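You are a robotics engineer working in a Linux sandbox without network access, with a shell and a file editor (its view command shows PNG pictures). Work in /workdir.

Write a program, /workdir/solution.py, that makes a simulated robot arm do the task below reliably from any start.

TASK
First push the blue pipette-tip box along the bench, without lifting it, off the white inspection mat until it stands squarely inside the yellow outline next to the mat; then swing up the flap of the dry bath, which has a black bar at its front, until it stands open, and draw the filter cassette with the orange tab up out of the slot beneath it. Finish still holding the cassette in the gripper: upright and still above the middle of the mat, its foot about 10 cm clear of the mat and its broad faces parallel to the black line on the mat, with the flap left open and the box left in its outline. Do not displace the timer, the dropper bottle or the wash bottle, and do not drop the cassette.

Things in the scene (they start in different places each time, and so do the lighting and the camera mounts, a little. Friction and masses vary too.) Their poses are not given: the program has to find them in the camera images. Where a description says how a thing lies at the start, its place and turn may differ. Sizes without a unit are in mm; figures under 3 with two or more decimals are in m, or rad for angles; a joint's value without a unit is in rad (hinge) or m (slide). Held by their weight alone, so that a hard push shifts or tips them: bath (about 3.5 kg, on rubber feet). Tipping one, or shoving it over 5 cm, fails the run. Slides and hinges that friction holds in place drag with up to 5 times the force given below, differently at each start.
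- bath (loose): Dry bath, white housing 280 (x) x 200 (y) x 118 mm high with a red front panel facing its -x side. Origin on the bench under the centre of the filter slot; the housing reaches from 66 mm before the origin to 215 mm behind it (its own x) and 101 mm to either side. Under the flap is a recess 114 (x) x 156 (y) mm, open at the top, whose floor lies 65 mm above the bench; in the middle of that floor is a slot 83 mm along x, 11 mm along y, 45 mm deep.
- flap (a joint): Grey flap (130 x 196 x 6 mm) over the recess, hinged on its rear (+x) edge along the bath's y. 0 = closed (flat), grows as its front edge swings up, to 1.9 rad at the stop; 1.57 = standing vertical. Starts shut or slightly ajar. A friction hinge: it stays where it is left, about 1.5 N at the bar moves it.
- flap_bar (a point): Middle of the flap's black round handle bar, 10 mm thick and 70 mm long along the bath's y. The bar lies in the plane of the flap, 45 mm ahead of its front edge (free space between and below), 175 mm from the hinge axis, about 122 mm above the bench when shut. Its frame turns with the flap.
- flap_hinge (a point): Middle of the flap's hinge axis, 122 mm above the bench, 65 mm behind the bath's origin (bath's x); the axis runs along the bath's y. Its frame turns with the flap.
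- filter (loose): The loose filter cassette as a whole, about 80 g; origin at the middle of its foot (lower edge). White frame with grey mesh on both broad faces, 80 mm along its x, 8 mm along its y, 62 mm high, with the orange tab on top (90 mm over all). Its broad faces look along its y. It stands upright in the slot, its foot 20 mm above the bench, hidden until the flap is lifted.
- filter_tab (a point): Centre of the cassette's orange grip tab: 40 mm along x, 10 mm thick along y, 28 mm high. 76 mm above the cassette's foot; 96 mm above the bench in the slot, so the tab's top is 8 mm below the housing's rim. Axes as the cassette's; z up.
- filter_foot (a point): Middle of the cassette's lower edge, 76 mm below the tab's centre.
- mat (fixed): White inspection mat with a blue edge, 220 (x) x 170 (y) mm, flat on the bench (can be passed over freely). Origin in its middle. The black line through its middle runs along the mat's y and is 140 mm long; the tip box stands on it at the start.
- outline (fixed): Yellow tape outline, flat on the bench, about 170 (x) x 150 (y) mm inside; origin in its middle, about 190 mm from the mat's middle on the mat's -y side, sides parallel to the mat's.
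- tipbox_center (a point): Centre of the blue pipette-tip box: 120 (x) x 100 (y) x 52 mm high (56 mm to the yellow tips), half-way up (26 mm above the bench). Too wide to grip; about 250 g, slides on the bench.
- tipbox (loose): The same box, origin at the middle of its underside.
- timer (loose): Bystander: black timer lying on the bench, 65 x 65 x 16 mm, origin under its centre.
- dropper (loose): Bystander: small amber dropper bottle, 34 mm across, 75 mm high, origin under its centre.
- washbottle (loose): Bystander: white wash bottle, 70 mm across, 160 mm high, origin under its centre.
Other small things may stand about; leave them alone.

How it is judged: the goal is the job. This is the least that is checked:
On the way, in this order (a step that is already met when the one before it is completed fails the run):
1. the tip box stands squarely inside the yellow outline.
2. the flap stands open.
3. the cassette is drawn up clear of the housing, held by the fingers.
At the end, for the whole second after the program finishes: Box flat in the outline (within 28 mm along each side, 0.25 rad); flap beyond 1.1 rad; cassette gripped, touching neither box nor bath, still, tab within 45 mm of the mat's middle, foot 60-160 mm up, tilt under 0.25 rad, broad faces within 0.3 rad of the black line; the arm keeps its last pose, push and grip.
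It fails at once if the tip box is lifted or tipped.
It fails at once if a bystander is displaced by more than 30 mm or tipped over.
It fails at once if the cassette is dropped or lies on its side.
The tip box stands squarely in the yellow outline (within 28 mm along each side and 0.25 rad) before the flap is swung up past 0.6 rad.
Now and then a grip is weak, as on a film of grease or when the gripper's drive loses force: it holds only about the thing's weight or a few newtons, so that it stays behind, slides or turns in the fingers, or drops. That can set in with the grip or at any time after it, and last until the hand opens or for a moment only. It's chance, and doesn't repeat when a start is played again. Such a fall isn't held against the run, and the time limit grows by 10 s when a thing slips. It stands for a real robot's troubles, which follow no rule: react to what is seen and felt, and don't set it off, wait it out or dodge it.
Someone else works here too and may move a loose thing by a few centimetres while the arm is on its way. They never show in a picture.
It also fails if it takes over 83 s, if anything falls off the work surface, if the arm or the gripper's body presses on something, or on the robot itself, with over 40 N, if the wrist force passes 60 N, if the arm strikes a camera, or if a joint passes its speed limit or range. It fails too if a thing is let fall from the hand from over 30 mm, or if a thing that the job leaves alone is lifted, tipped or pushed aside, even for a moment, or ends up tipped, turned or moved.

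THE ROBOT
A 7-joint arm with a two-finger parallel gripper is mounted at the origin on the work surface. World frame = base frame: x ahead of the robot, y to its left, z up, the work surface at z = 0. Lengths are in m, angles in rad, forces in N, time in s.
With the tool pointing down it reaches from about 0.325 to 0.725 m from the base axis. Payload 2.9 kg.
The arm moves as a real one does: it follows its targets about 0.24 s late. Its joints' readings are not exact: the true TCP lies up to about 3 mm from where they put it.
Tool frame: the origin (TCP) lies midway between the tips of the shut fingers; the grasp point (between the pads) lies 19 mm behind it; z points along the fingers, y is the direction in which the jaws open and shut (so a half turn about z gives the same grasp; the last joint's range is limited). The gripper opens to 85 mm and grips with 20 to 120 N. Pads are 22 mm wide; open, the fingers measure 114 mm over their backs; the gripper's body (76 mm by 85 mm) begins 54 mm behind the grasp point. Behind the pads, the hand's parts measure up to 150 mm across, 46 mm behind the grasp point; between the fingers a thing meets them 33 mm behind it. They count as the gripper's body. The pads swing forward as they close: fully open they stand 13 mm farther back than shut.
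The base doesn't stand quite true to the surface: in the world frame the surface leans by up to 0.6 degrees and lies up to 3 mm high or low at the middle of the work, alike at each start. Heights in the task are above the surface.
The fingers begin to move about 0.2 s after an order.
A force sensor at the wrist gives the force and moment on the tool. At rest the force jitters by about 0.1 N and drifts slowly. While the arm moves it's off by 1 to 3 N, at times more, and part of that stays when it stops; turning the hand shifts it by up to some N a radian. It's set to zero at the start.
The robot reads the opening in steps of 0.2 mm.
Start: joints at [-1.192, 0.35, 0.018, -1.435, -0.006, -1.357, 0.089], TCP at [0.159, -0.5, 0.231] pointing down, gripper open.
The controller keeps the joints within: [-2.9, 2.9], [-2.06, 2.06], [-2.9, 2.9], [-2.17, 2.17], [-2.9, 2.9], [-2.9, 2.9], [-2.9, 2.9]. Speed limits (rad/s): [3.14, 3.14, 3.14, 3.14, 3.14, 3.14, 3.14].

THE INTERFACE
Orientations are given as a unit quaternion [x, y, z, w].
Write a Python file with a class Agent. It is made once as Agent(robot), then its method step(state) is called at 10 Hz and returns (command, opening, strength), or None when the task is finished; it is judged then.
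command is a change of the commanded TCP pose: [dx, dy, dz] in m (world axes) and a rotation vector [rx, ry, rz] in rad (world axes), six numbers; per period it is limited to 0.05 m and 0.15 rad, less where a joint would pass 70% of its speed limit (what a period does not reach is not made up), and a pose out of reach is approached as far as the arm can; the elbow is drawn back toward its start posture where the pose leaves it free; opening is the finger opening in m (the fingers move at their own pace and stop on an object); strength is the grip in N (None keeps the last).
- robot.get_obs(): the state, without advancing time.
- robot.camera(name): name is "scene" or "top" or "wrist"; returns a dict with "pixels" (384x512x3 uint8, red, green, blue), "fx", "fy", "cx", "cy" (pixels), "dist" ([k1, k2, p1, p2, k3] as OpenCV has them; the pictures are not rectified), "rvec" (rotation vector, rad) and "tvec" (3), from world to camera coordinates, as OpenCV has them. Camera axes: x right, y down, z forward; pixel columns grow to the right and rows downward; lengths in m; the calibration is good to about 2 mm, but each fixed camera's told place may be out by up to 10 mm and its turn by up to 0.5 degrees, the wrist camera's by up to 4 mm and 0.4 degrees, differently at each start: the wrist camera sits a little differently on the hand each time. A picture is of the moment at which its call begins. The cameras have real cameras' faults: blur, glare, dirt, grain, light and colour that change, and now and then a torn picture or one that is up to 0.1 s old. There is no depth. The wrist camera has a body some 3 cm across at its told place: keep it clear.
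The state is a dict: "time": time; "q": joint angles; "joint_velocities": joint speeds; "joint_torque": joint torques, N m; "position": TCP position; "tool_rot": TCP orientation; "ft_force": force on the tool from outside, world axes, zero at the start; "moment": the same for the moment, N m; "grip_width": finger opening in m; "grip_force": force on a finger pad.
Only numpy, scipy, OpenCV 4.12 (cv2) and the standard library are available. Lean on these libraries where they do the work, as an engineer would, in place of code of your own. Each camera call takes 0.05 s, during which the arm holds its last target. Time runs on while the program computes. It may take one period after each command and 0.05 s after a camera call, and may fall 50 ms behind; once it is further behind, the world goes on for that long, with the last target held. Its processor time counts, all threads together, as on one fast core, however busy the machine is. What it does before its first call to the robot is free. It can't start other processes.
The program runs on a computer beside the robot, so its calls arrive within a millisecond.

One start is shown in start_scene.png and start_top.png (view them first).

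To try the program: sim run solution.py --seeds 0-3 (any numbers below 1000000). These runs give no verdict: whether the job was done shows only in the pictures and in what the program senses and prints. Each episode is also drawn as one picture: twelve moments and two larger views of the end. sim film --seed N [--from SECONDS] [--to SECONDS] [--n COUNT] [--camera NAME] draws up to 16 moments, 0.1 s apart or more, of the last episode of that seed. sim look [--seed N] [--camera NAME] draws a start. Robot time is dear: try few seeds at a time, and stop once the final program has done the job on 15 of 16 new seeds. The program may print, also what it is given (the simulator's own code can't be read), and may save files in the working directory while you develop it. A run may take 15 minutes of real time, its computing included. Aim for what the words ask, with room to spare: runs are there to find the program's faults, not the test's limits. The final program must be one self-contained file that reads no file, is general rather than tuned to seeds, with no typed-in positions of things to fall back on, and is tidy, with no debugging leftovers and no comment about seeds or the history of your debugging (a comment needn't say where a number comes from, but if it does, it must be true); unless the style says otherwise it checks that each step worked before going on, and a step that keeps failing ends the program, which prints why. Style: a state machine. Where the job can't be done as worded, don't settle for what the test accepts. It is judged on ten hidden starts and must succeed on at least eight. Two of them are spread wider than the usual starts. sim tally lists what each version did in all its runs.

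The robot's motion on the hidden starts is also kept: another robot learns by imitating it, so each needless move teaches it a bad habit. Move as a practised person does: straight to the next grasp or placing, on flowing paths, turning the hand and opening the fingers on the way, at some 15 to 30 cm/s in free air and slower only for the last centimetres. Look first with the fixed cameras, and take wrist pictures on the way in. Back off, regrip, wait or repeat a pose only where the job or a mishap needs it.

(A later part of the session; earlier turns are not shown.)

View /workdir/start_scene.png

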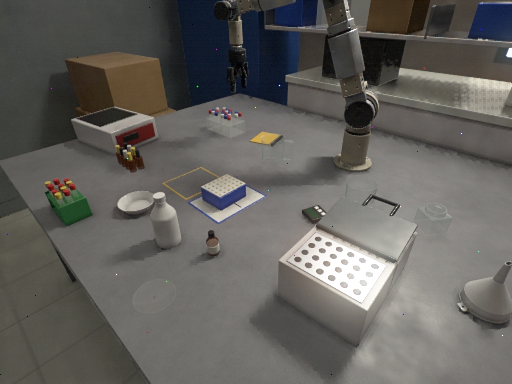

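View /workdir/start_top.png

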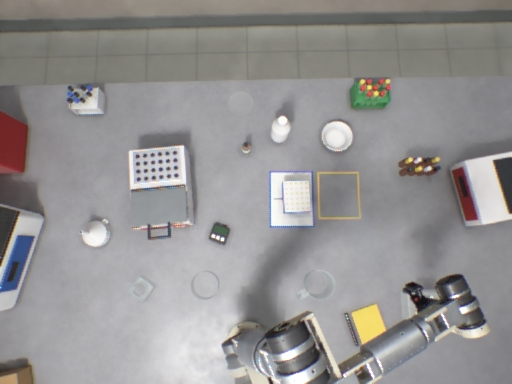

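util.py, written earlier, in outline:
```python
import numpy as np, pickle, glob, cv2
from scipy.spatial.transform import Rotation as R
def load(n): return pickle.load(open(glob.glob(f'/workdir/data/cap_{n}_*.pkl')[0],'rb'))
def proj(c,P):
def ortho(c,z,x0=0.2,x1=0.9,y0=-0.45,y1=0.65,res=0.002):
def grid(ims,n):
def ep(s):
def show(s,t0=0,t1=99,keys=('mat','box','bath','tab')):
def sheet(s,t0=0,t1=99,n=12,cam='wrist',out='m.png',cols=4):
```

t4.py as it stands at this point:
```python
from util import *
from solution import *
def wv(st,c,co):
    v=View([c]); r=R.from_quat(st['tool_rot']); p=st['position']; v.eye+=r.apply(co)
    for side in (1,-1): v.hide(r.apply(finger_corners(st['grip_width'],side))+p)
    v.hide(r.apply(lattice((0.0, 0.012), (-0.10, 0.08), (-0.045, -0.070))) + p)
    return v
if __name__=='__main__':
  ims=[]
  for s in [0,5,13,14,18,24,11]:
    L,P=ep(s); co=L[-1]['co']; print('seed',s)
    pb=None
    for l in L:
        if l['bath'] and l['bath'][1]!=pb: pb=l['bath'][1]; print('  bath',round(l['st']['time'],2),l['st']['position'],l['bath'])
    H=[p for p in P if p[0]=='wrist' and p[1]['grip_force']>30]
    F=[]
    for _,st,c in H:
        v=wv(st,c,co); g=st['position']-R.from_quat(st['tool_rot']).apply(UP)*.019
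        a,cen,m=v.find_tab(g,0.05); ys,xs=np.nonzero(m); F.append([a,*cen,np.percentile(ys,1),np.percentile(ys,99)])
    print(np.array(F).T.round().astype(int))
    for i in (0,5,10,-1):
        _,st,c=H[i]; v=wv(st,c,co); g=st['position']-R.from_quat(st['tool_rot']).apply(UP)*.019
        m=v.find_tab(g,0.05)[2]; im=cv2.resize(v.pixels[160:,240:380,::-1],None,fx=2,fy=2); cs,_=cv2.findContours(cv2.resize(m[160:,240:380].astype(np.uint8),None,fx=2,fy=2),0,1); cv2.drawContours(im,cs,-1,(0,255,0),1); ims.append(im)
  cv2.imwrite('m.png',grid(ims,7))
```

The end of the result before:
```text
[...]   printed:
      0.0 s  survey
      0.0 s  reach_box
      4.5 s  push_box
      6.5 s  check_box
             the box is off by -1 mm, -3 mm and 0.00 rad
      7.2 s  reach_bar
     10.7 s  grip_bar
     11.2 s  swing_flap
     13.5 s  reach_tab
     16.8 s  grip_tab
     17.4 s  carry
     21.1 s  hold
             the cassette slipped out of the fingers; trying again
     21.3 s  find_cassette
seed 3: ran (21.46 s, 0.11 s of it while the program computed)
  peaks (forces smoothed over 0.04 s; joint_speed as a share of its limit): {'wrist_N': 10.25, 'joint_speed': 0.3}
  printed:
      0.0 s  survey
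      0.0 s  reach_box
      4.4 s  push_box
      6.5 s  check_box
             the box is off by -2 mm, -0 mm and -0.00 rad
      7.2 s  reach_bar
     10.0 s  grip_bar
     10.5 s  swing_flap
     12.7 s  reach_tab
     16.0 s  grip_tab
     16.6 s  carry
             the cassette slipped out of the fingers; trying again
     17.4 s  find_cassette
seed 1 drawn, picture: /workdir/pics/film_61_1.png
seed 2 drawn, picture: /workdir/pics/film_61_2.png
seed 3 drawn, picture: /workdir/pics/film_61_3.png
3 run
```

```bash
cd /workdir; python3 -c "
from util import *
show(3,16,18,()); show(1,9.6,13.2,())
ims=[]
for s in (1,2,3):
    L,P=ep(s); print(s,np.array([l['slip'] for l in L if l['st']['grip_force']>30]).T)
    ims+=[P[i][2]['pixels'][...,::-1] for i in (-6,-3,-2,-1)]
for s,t in ((1,12.5),(2,13.4),(3,12.6)):
    ims.append(min(ep(s)[1],key=lambda p:abs(p[1]['time']-t))[2]['pixels'][...,::-1])
cv2.imwrite('m.png',grid(ims,4))"
```

View /workdir/m.png

```text
16.06 [ 0.616  0.22   0.08  -0.041] [0.615 0.22  0.084] F [-1.   0.  -1.2] w 40.0 0
16.16 [ 0.616  0.22   0.08  -0.041] [0.616 0.22  0.08 ] F [-0.3  0.2 -0.6] w 40.0 0
16.26 [ 0.616  0.22   0.08  -0.041] [0.615 0.22  0.078] F [-0.1  0.1  0. ] w 26.8 0
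16.36 [ 0.616  0.22   0.08  -0.041] [0.615 0.22  0.077] F [-0.4 -0.2  0. ] w 11.7 0
16.46 [ 0.616  0.22   0.08  -0.041] [0.615 0.22  0.077] F [0.2 0.3 3.8] w 9.3 51
16.56 [ 0.616  0.22   0.085 -0.041] [0.615 0.22  0.077] F [-0.4  0.3  5.2] w 9.3 51
16.76 [ 0.616  0.22   0.104 -0.041] [0.614 0.219 0.075] F [-0.2 -0.2 -1. ] w 9.9 5
16.91 [ 0.616  0.22   0.134 -0.041] [0.614 0.22  0.077] F [-0.3  0.6 -0.9] w 9.9 4
17.06 [ 0.616  0.22   0.167 -0.041] [0.614 0.219 0.086] F [-0.   0.9 -0.7] w 9.9 3
17.21 [ 0.615  0.217  0.199 -0.055] [0.616 0.219 0.11 ] F [ 0.5 -0.3 -0.6] w 7.4 0
17.36 [ 0.616  0.219  0.139 -0.146] [0.616 0.219 0.139] F [ 0.2 -0.6 -0.4] w 0.0 0
17.46 [ 0.616  0.219  0.139 -0.146] [0.616 0.219 0.16 ] F [-0.5 -0.9  0.7] w 0.0 0
17.56 [ 0.616  0.219  0.144 -0.146] [0.617 0.22  0.165] F [-1.3 -0.2  0.1] w 0.0 0
17.66 [ 0.616  0.219  0.154 -0.146] [0.615 0.22  0.159] F [ 0.  -0.4 -0.7] w 0.0 0
17.76 [ 0.616  0.219  0.169 -0.146] [0.615 0.22  0.155] F [ 0.1  0.1 -0.8] w 0.0 0
17.86 [ 0.616  0.219  0.182 -0.146] [0.615 0.22  0.157] F [-0.8  0.7 -0.7] w 0.0 0
17.96 [ 0.616  0.219  0.192 -0.146] [0.615 0.22  0.161] F [-0.5 -0.  -0.5] w 0.0 0
 9.74 [ 0.519  0.158  0.113 -1.194] [0.519 0.157 0.137] F [0.5 0.1 0.5] w 34.0 0
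 9.84 [ 0.519  0.158  0.113 -1.194] [0.519 0.156 0.13 ] F [ 0.4 -0.1  0.7] w 34.0 0
 9.94 [ 0.519  0.158  0.113 -1.194] [0.52  0.155 0.122] F [ 0.3  0.2 -0.5] w 34.0 0
10.04 [ 0.519  0.158  0.113 -1.194] [0.52  0.154 0.117] F [0.8 0.1 0. ] w 34.0 0
10.14 [ 0.519  0.158  0.113 -1.194] [0.521 0.153 0.114] F [ 0.6 -0.4  0.2] w 20.6 0
10.24 [ 0.519  0.158  0.113 -1.194] [0.519 0.154 0.113] F [-0.1 -1.7  2.1] w 9.1 21
10.34 [ 0.52   0.158  0.118 -1.194] [0.519 0.154 0.112] F [ 0.4 -1.1  3. ] w 9.1 21
10.44 [ 0.522  0.159  0.128 -1.194] [0.519 0.154 0.112] F [ 1.4 -2.   3.4] w 9.1 21
10.54 [ 0.524  0.16   0.143 -1.194] [0.519 0.154 0.112] F [ 1.8 -3.1 -2.4] w 9.1 21
10.64 [ 0.529  0.162  0.159 -1.194] [0.519 0.154 0.115] F [ 2.7 -5.7 -4.2] w 9.1 21
10.74 [ 0.534  0.164  0.174 -1.194] [0.52  0.154 0.12 ] F [ 2.3 -5.2 -5.4] w 9.1 21
10.84 [ 0.542  0.167  0.189 -1.194] [0.522 0.155 0.131] F [-1.1 -5.2 -4.3] w 9.1 21
10.94 [ 0.55   0.17   0.202 -1.194] [0.524 0.156 0.144] F [-3.6 -5.8 -2.4] w 9.1 21
11.04 [ 0.559  0.173  0.215 -1.194] [0.529 0.158 0.158] F [-8.6 -8.1 -0.5] w 9.1 21
11.14 [ 0.569  0.177  0.227 -1.194] [0.534 0.16  0.172] F [-11.5  -8.4   0.9] w 9.1 21
11.24 [ 0.579  0.181  0.238 -1.194] [0.541 0.163 0.186] F [-15.9  -9.    5.5] w 9.1 21
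11.34 [ 0.59   0.185  0.249 -1.194] [0.549 0.166 0.199] F [-19.6  -9.3   9.5] w 9.1 22
11.44 [ 0.601  0.189  0.258 -1.194] [0.559 0.17  0.213] F [-19.6 -10.7  10.8] w 9.1 22
11.54 [ 0.613  0.194  0.267 -1.194] [0.571 0.175 0.228] F [-11.2  -7.1   6.1] w 9.1 20
11.64 [ 0.627  0.199  0.274 -1.194] [0.583 0.18  0.239] F [-6.3 -5.9  2.8] w 9.1 20
11.74 [ 0.641  0.204  0.278 -1.194] [0.594 0.185 0.249] F [-3.9 -5.6  0.4] w 9.1 20
11.84 [ 0.656  0.21   0.281 -1.194] [0.607 0.19  0.257] F [-2.4 -4.2 -0.2] w 13.9 2
11.94 [ 0.671  0.216  0.283 -1.194] [0.62  0.196 0.264] F [-2.5 -4.4  1.1] w 13.9 2
12.04 [ 0.685  0.221  0.283 -1.194] [0.634 0.201 0.271] F [-3.4 -3.5  3.6] w 13.9 2
12.14 [ 0.696  0.226  0.283 -1.194] [0.648 0.207 0.275] F [-3.3 -1.8  2.8] w 13.9 2
12.24 [ 0.705  0.229  0.282 -1.194] [0.661 0.213 0.277] F [-3.6 -1.7  3.4] w 13.9 2
12.34 [ 0.711  0.232  0.281 -1.194] [0.674 0.219 0.277] F [-2.4 -2.2  2.3] w 13.9 2
12.44 [ 0.711  0.232  0.281 -1.194] [0.686 0.224 0.277] F [-3.1 -1.8  2.3] w 13.9 1
12.54 [ 0.711  0.232  0.281 -1.194] [0.696 0.228 0.277] F [-3.  -1.4  1.9] w 13.9 1
12.64 [ 0.71   0.231  0.286 -1.193] [0.703 0.231 0.277] F [-2.7 -1.5  0.2] w 13.9 2
12.79 [ 0.703  0.229  0.302 -1.169] [0.708 0.233 0.278] F [ 0.5 -0.6  0.4] w 19.9 0
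12.89 [ 0.696  0.226  0.313 -1.124] [0.709 0.238 0.281] F [ 0.1  1.5 -0.3] w 34.8 0
12.99 [ 0.687  0.223  0.322 -1.052] [0.707 0.239 0.283] F [ 1.  -0.4 -0.4] w 40.0 0
13.09 [ 0.678  0.219  0.33  -0.954] [0.702 0.238 0.291] F [ 0.2  1.4 -0.4] w 40.0 0
13.19 [ 0.668  0.216  0.334 -0.85 ] [0.697 0.235 0.305] F [-0.1  0.7  0.4] w 40.0 0
1 [[ 0.     0.     0.     0.     0.     0.001  0.001  0.001  0.001  0.001  0.001  0.001  0.001  0.002  0.002  0.002  0.001]
 [ 0.     0.     0.     0.     0.    -0.03  -0.03  -0.03  -0.03  -0.03  -0.03  -0.03  -0.03  -0.03  -0.016  0.006  0.014]]
2 [[ 0.     0.     0.     0.     0.     0.     0.     0.     0.     0.     0.     0.    -0.001 -0.001 -0.001 -0.001 -0.001 -0.001 -0.001 -0.001 -0.001 -0.001  0.   ]
 [ 0.     0.     0.     0.     0.     0.     0.     0.     0.     0.     0.     0.     0.009  0.009 -0.021 -0.021 -0.013 -0.013 -0.013 -0.013 -0.013 -0.013 -0.021]]
3 [[0. 0.]
 [0. 0.]]
```

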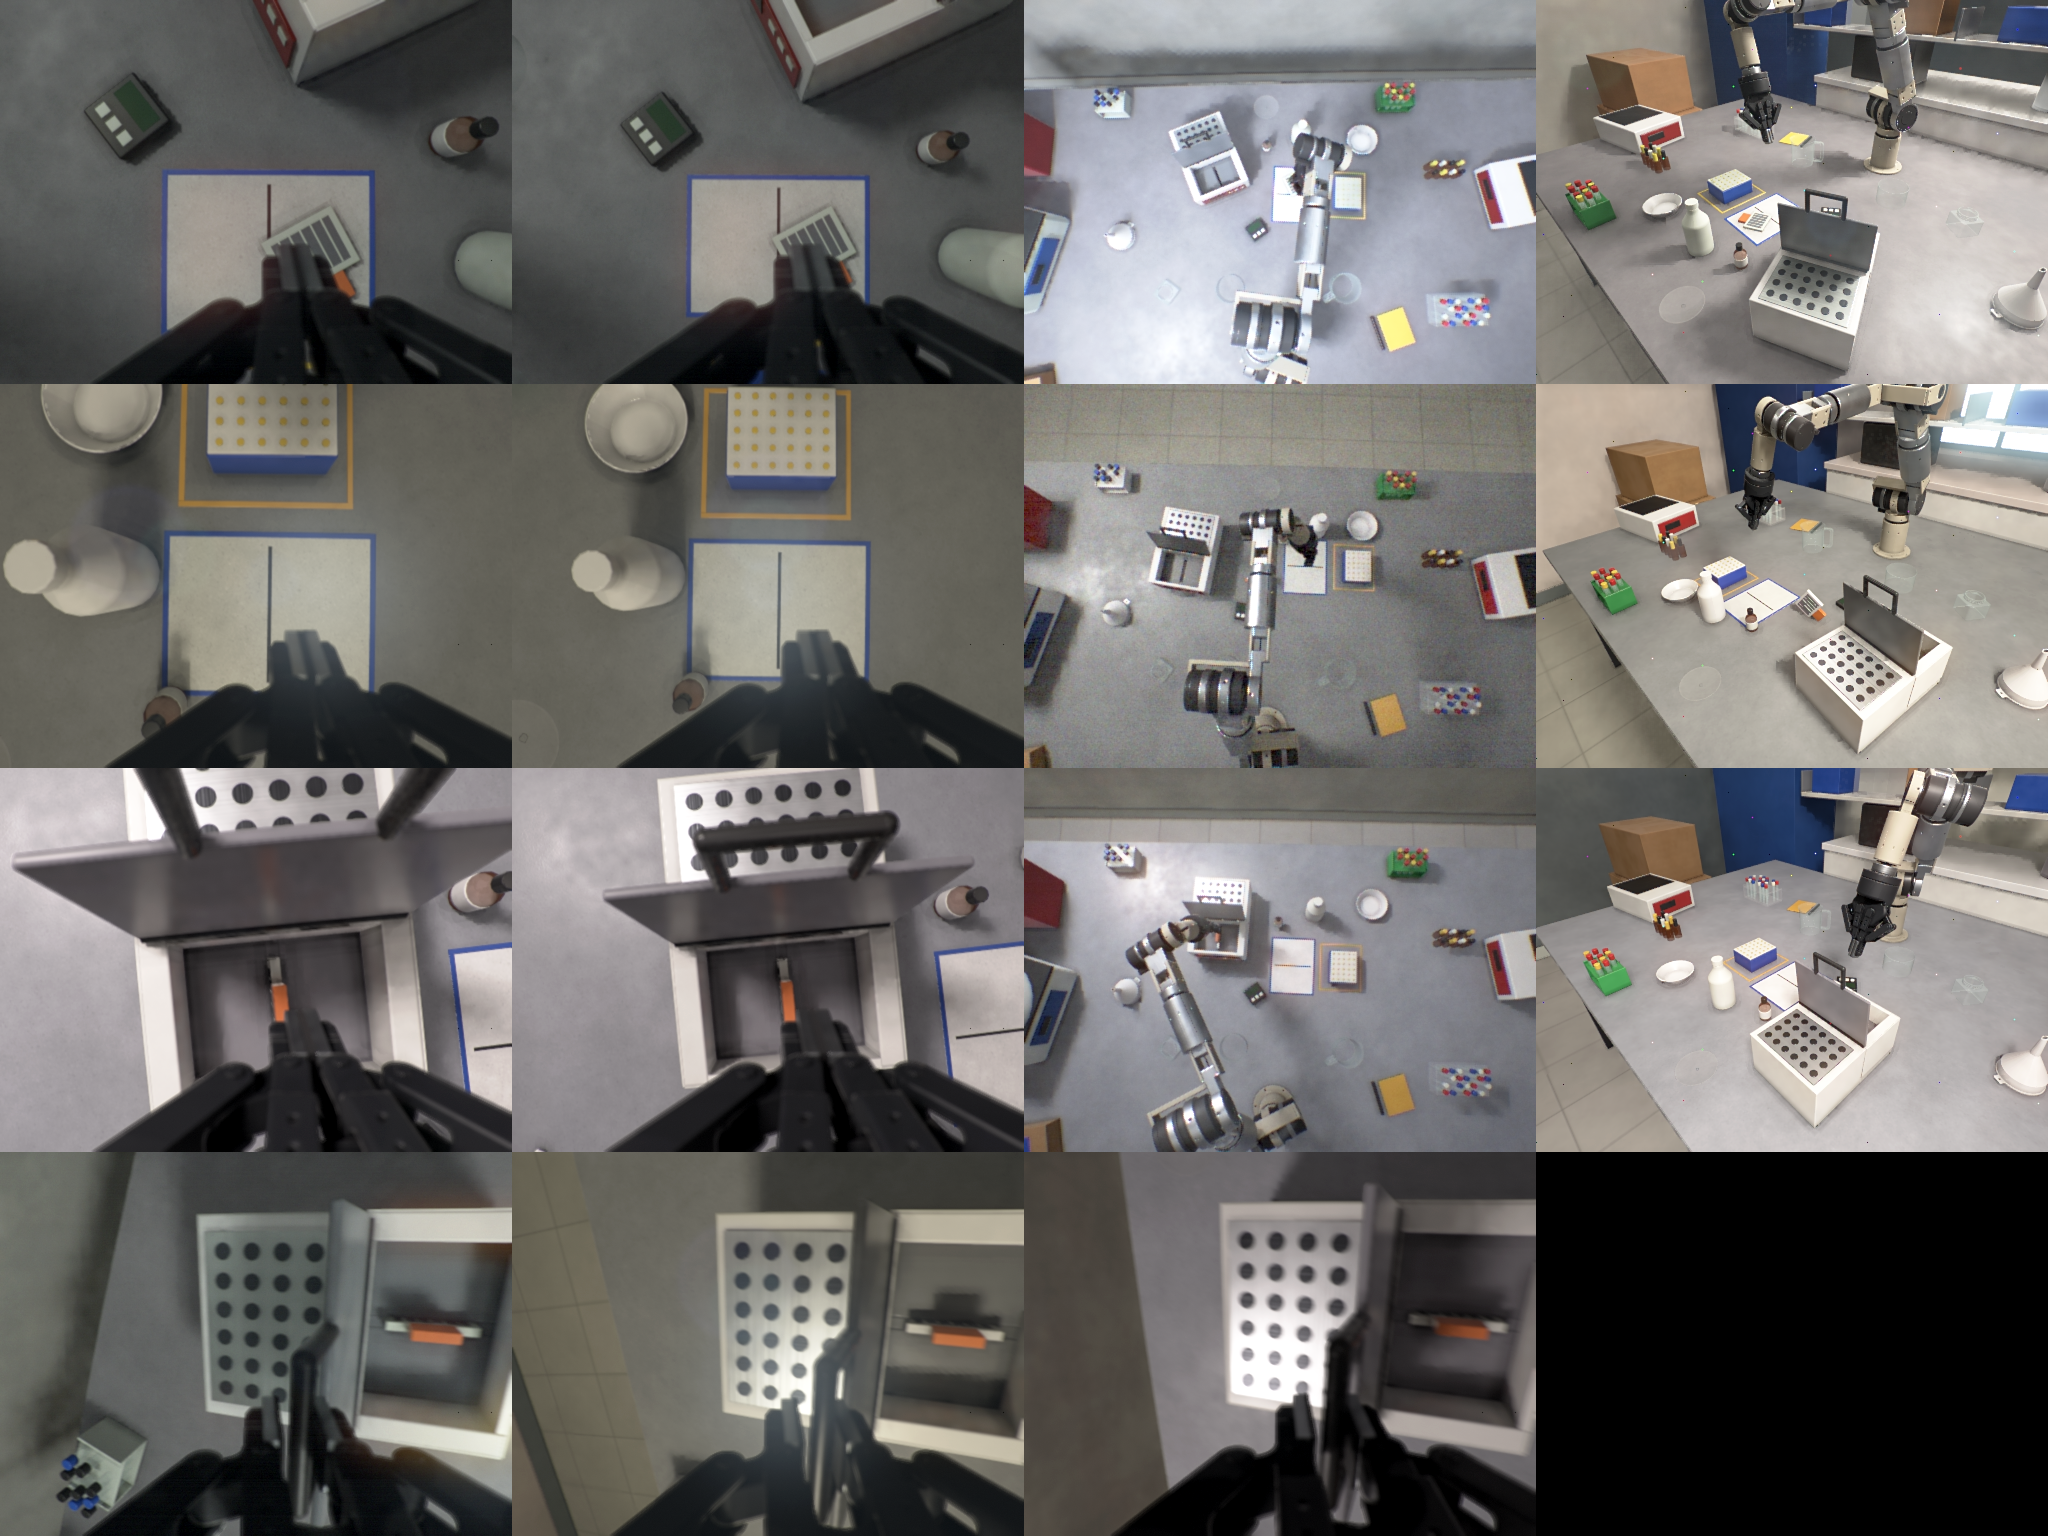

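```bash
cd /workdir; python3 -c "
from t4 import *
for s in [1,2,3,0,5,13,14,18,24,11]:
    L,P=ep(s); _,st,c=P[0]; v=View([c]); v.move_to_frame(st['position'],R.from_quat(st['tool_rot']))
    co=-v.fit(pads_model(st['grip_width']),np.zeros(3),0.005,0,0.001).place
    b=[l for l in L if l['bath'][1]>=2][0]['bath'][0]; out=[]
    for _,st,c in P:
        if _=='wrist' and abs(st['grip_width']-.034)<.001 and st['position'][2]>.15:
            v=wv(st,c,co); f=v.fit(BATH,b,0.012,0.0,0.003)
            if f.seen>.5 and v.visible_share(HANDLES[3],b)>.6:
                e=v.flap_evidence(f.place,0,.5); out.append('%.2f(%.2f)'%(FLAP_ANGLES[e.argmax()],e.max()))
    print(s,L[30]['flap'],out,'maxF',max(np.linalg.norm(l['st']['ft_force']) for l in L).round(1))
L,P=ep(1); v=wv(P[-6][1],P[-6][2],L[-1]['co'])
t=v.on_level((335,277),0.01); a=v.on_level((264,243),.008); b=v.on_level((329,208),.008); print(t,a,b)
yaw=np.arctan2(*(b-a)[1::-1])-np.pi/2
mid=(a+b)/2+0.076*heading(yaw); pl=np.r_[mid[:2],yaw]
g=lattice(np.arange(.03,-.09,-.00025),np.arange(.06,-.06,-.00025),[.008]); uv=v.project(to_world(pl,g)).reshape(480,480,2).astype(np.float32)
im=cv2.remap(v.pixels,uv,None,2)[...,::-1].copy()*2
for k in range(0,480,40): cv2.line(im,(k,0),(k,12),(0,255,0)); cv2.line(im,(0,k),(12,k),(0,255,0))
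cv2.imwrite('m.png',cv2.resize(im,None,fx=1.5,fy=1.5))
"
```

View /workdir/m.png

```text
1 0.06 [] maxF 24.8
2 0.02 [] maxF 16.1
3 0.1 [] maxF 9.9
0 0.08 ['0.04(0.72)'] maxF 14.7
5 0.02 ['0.00(0.51)'] maxF 17.3
13 0.12 [] maxF 16.2
14 0.06 ['0.04(0.23)'] maxF 11.2
18 0.06 [] maxF 10.3
24 0.1 [] maxF 12.7
11 0.14 [] maxF 11.0
[ 0.621 -0.116  0.01 ] [ 0.553 -0.079  0.008] [ 0.62  -0.048  0.008]
```

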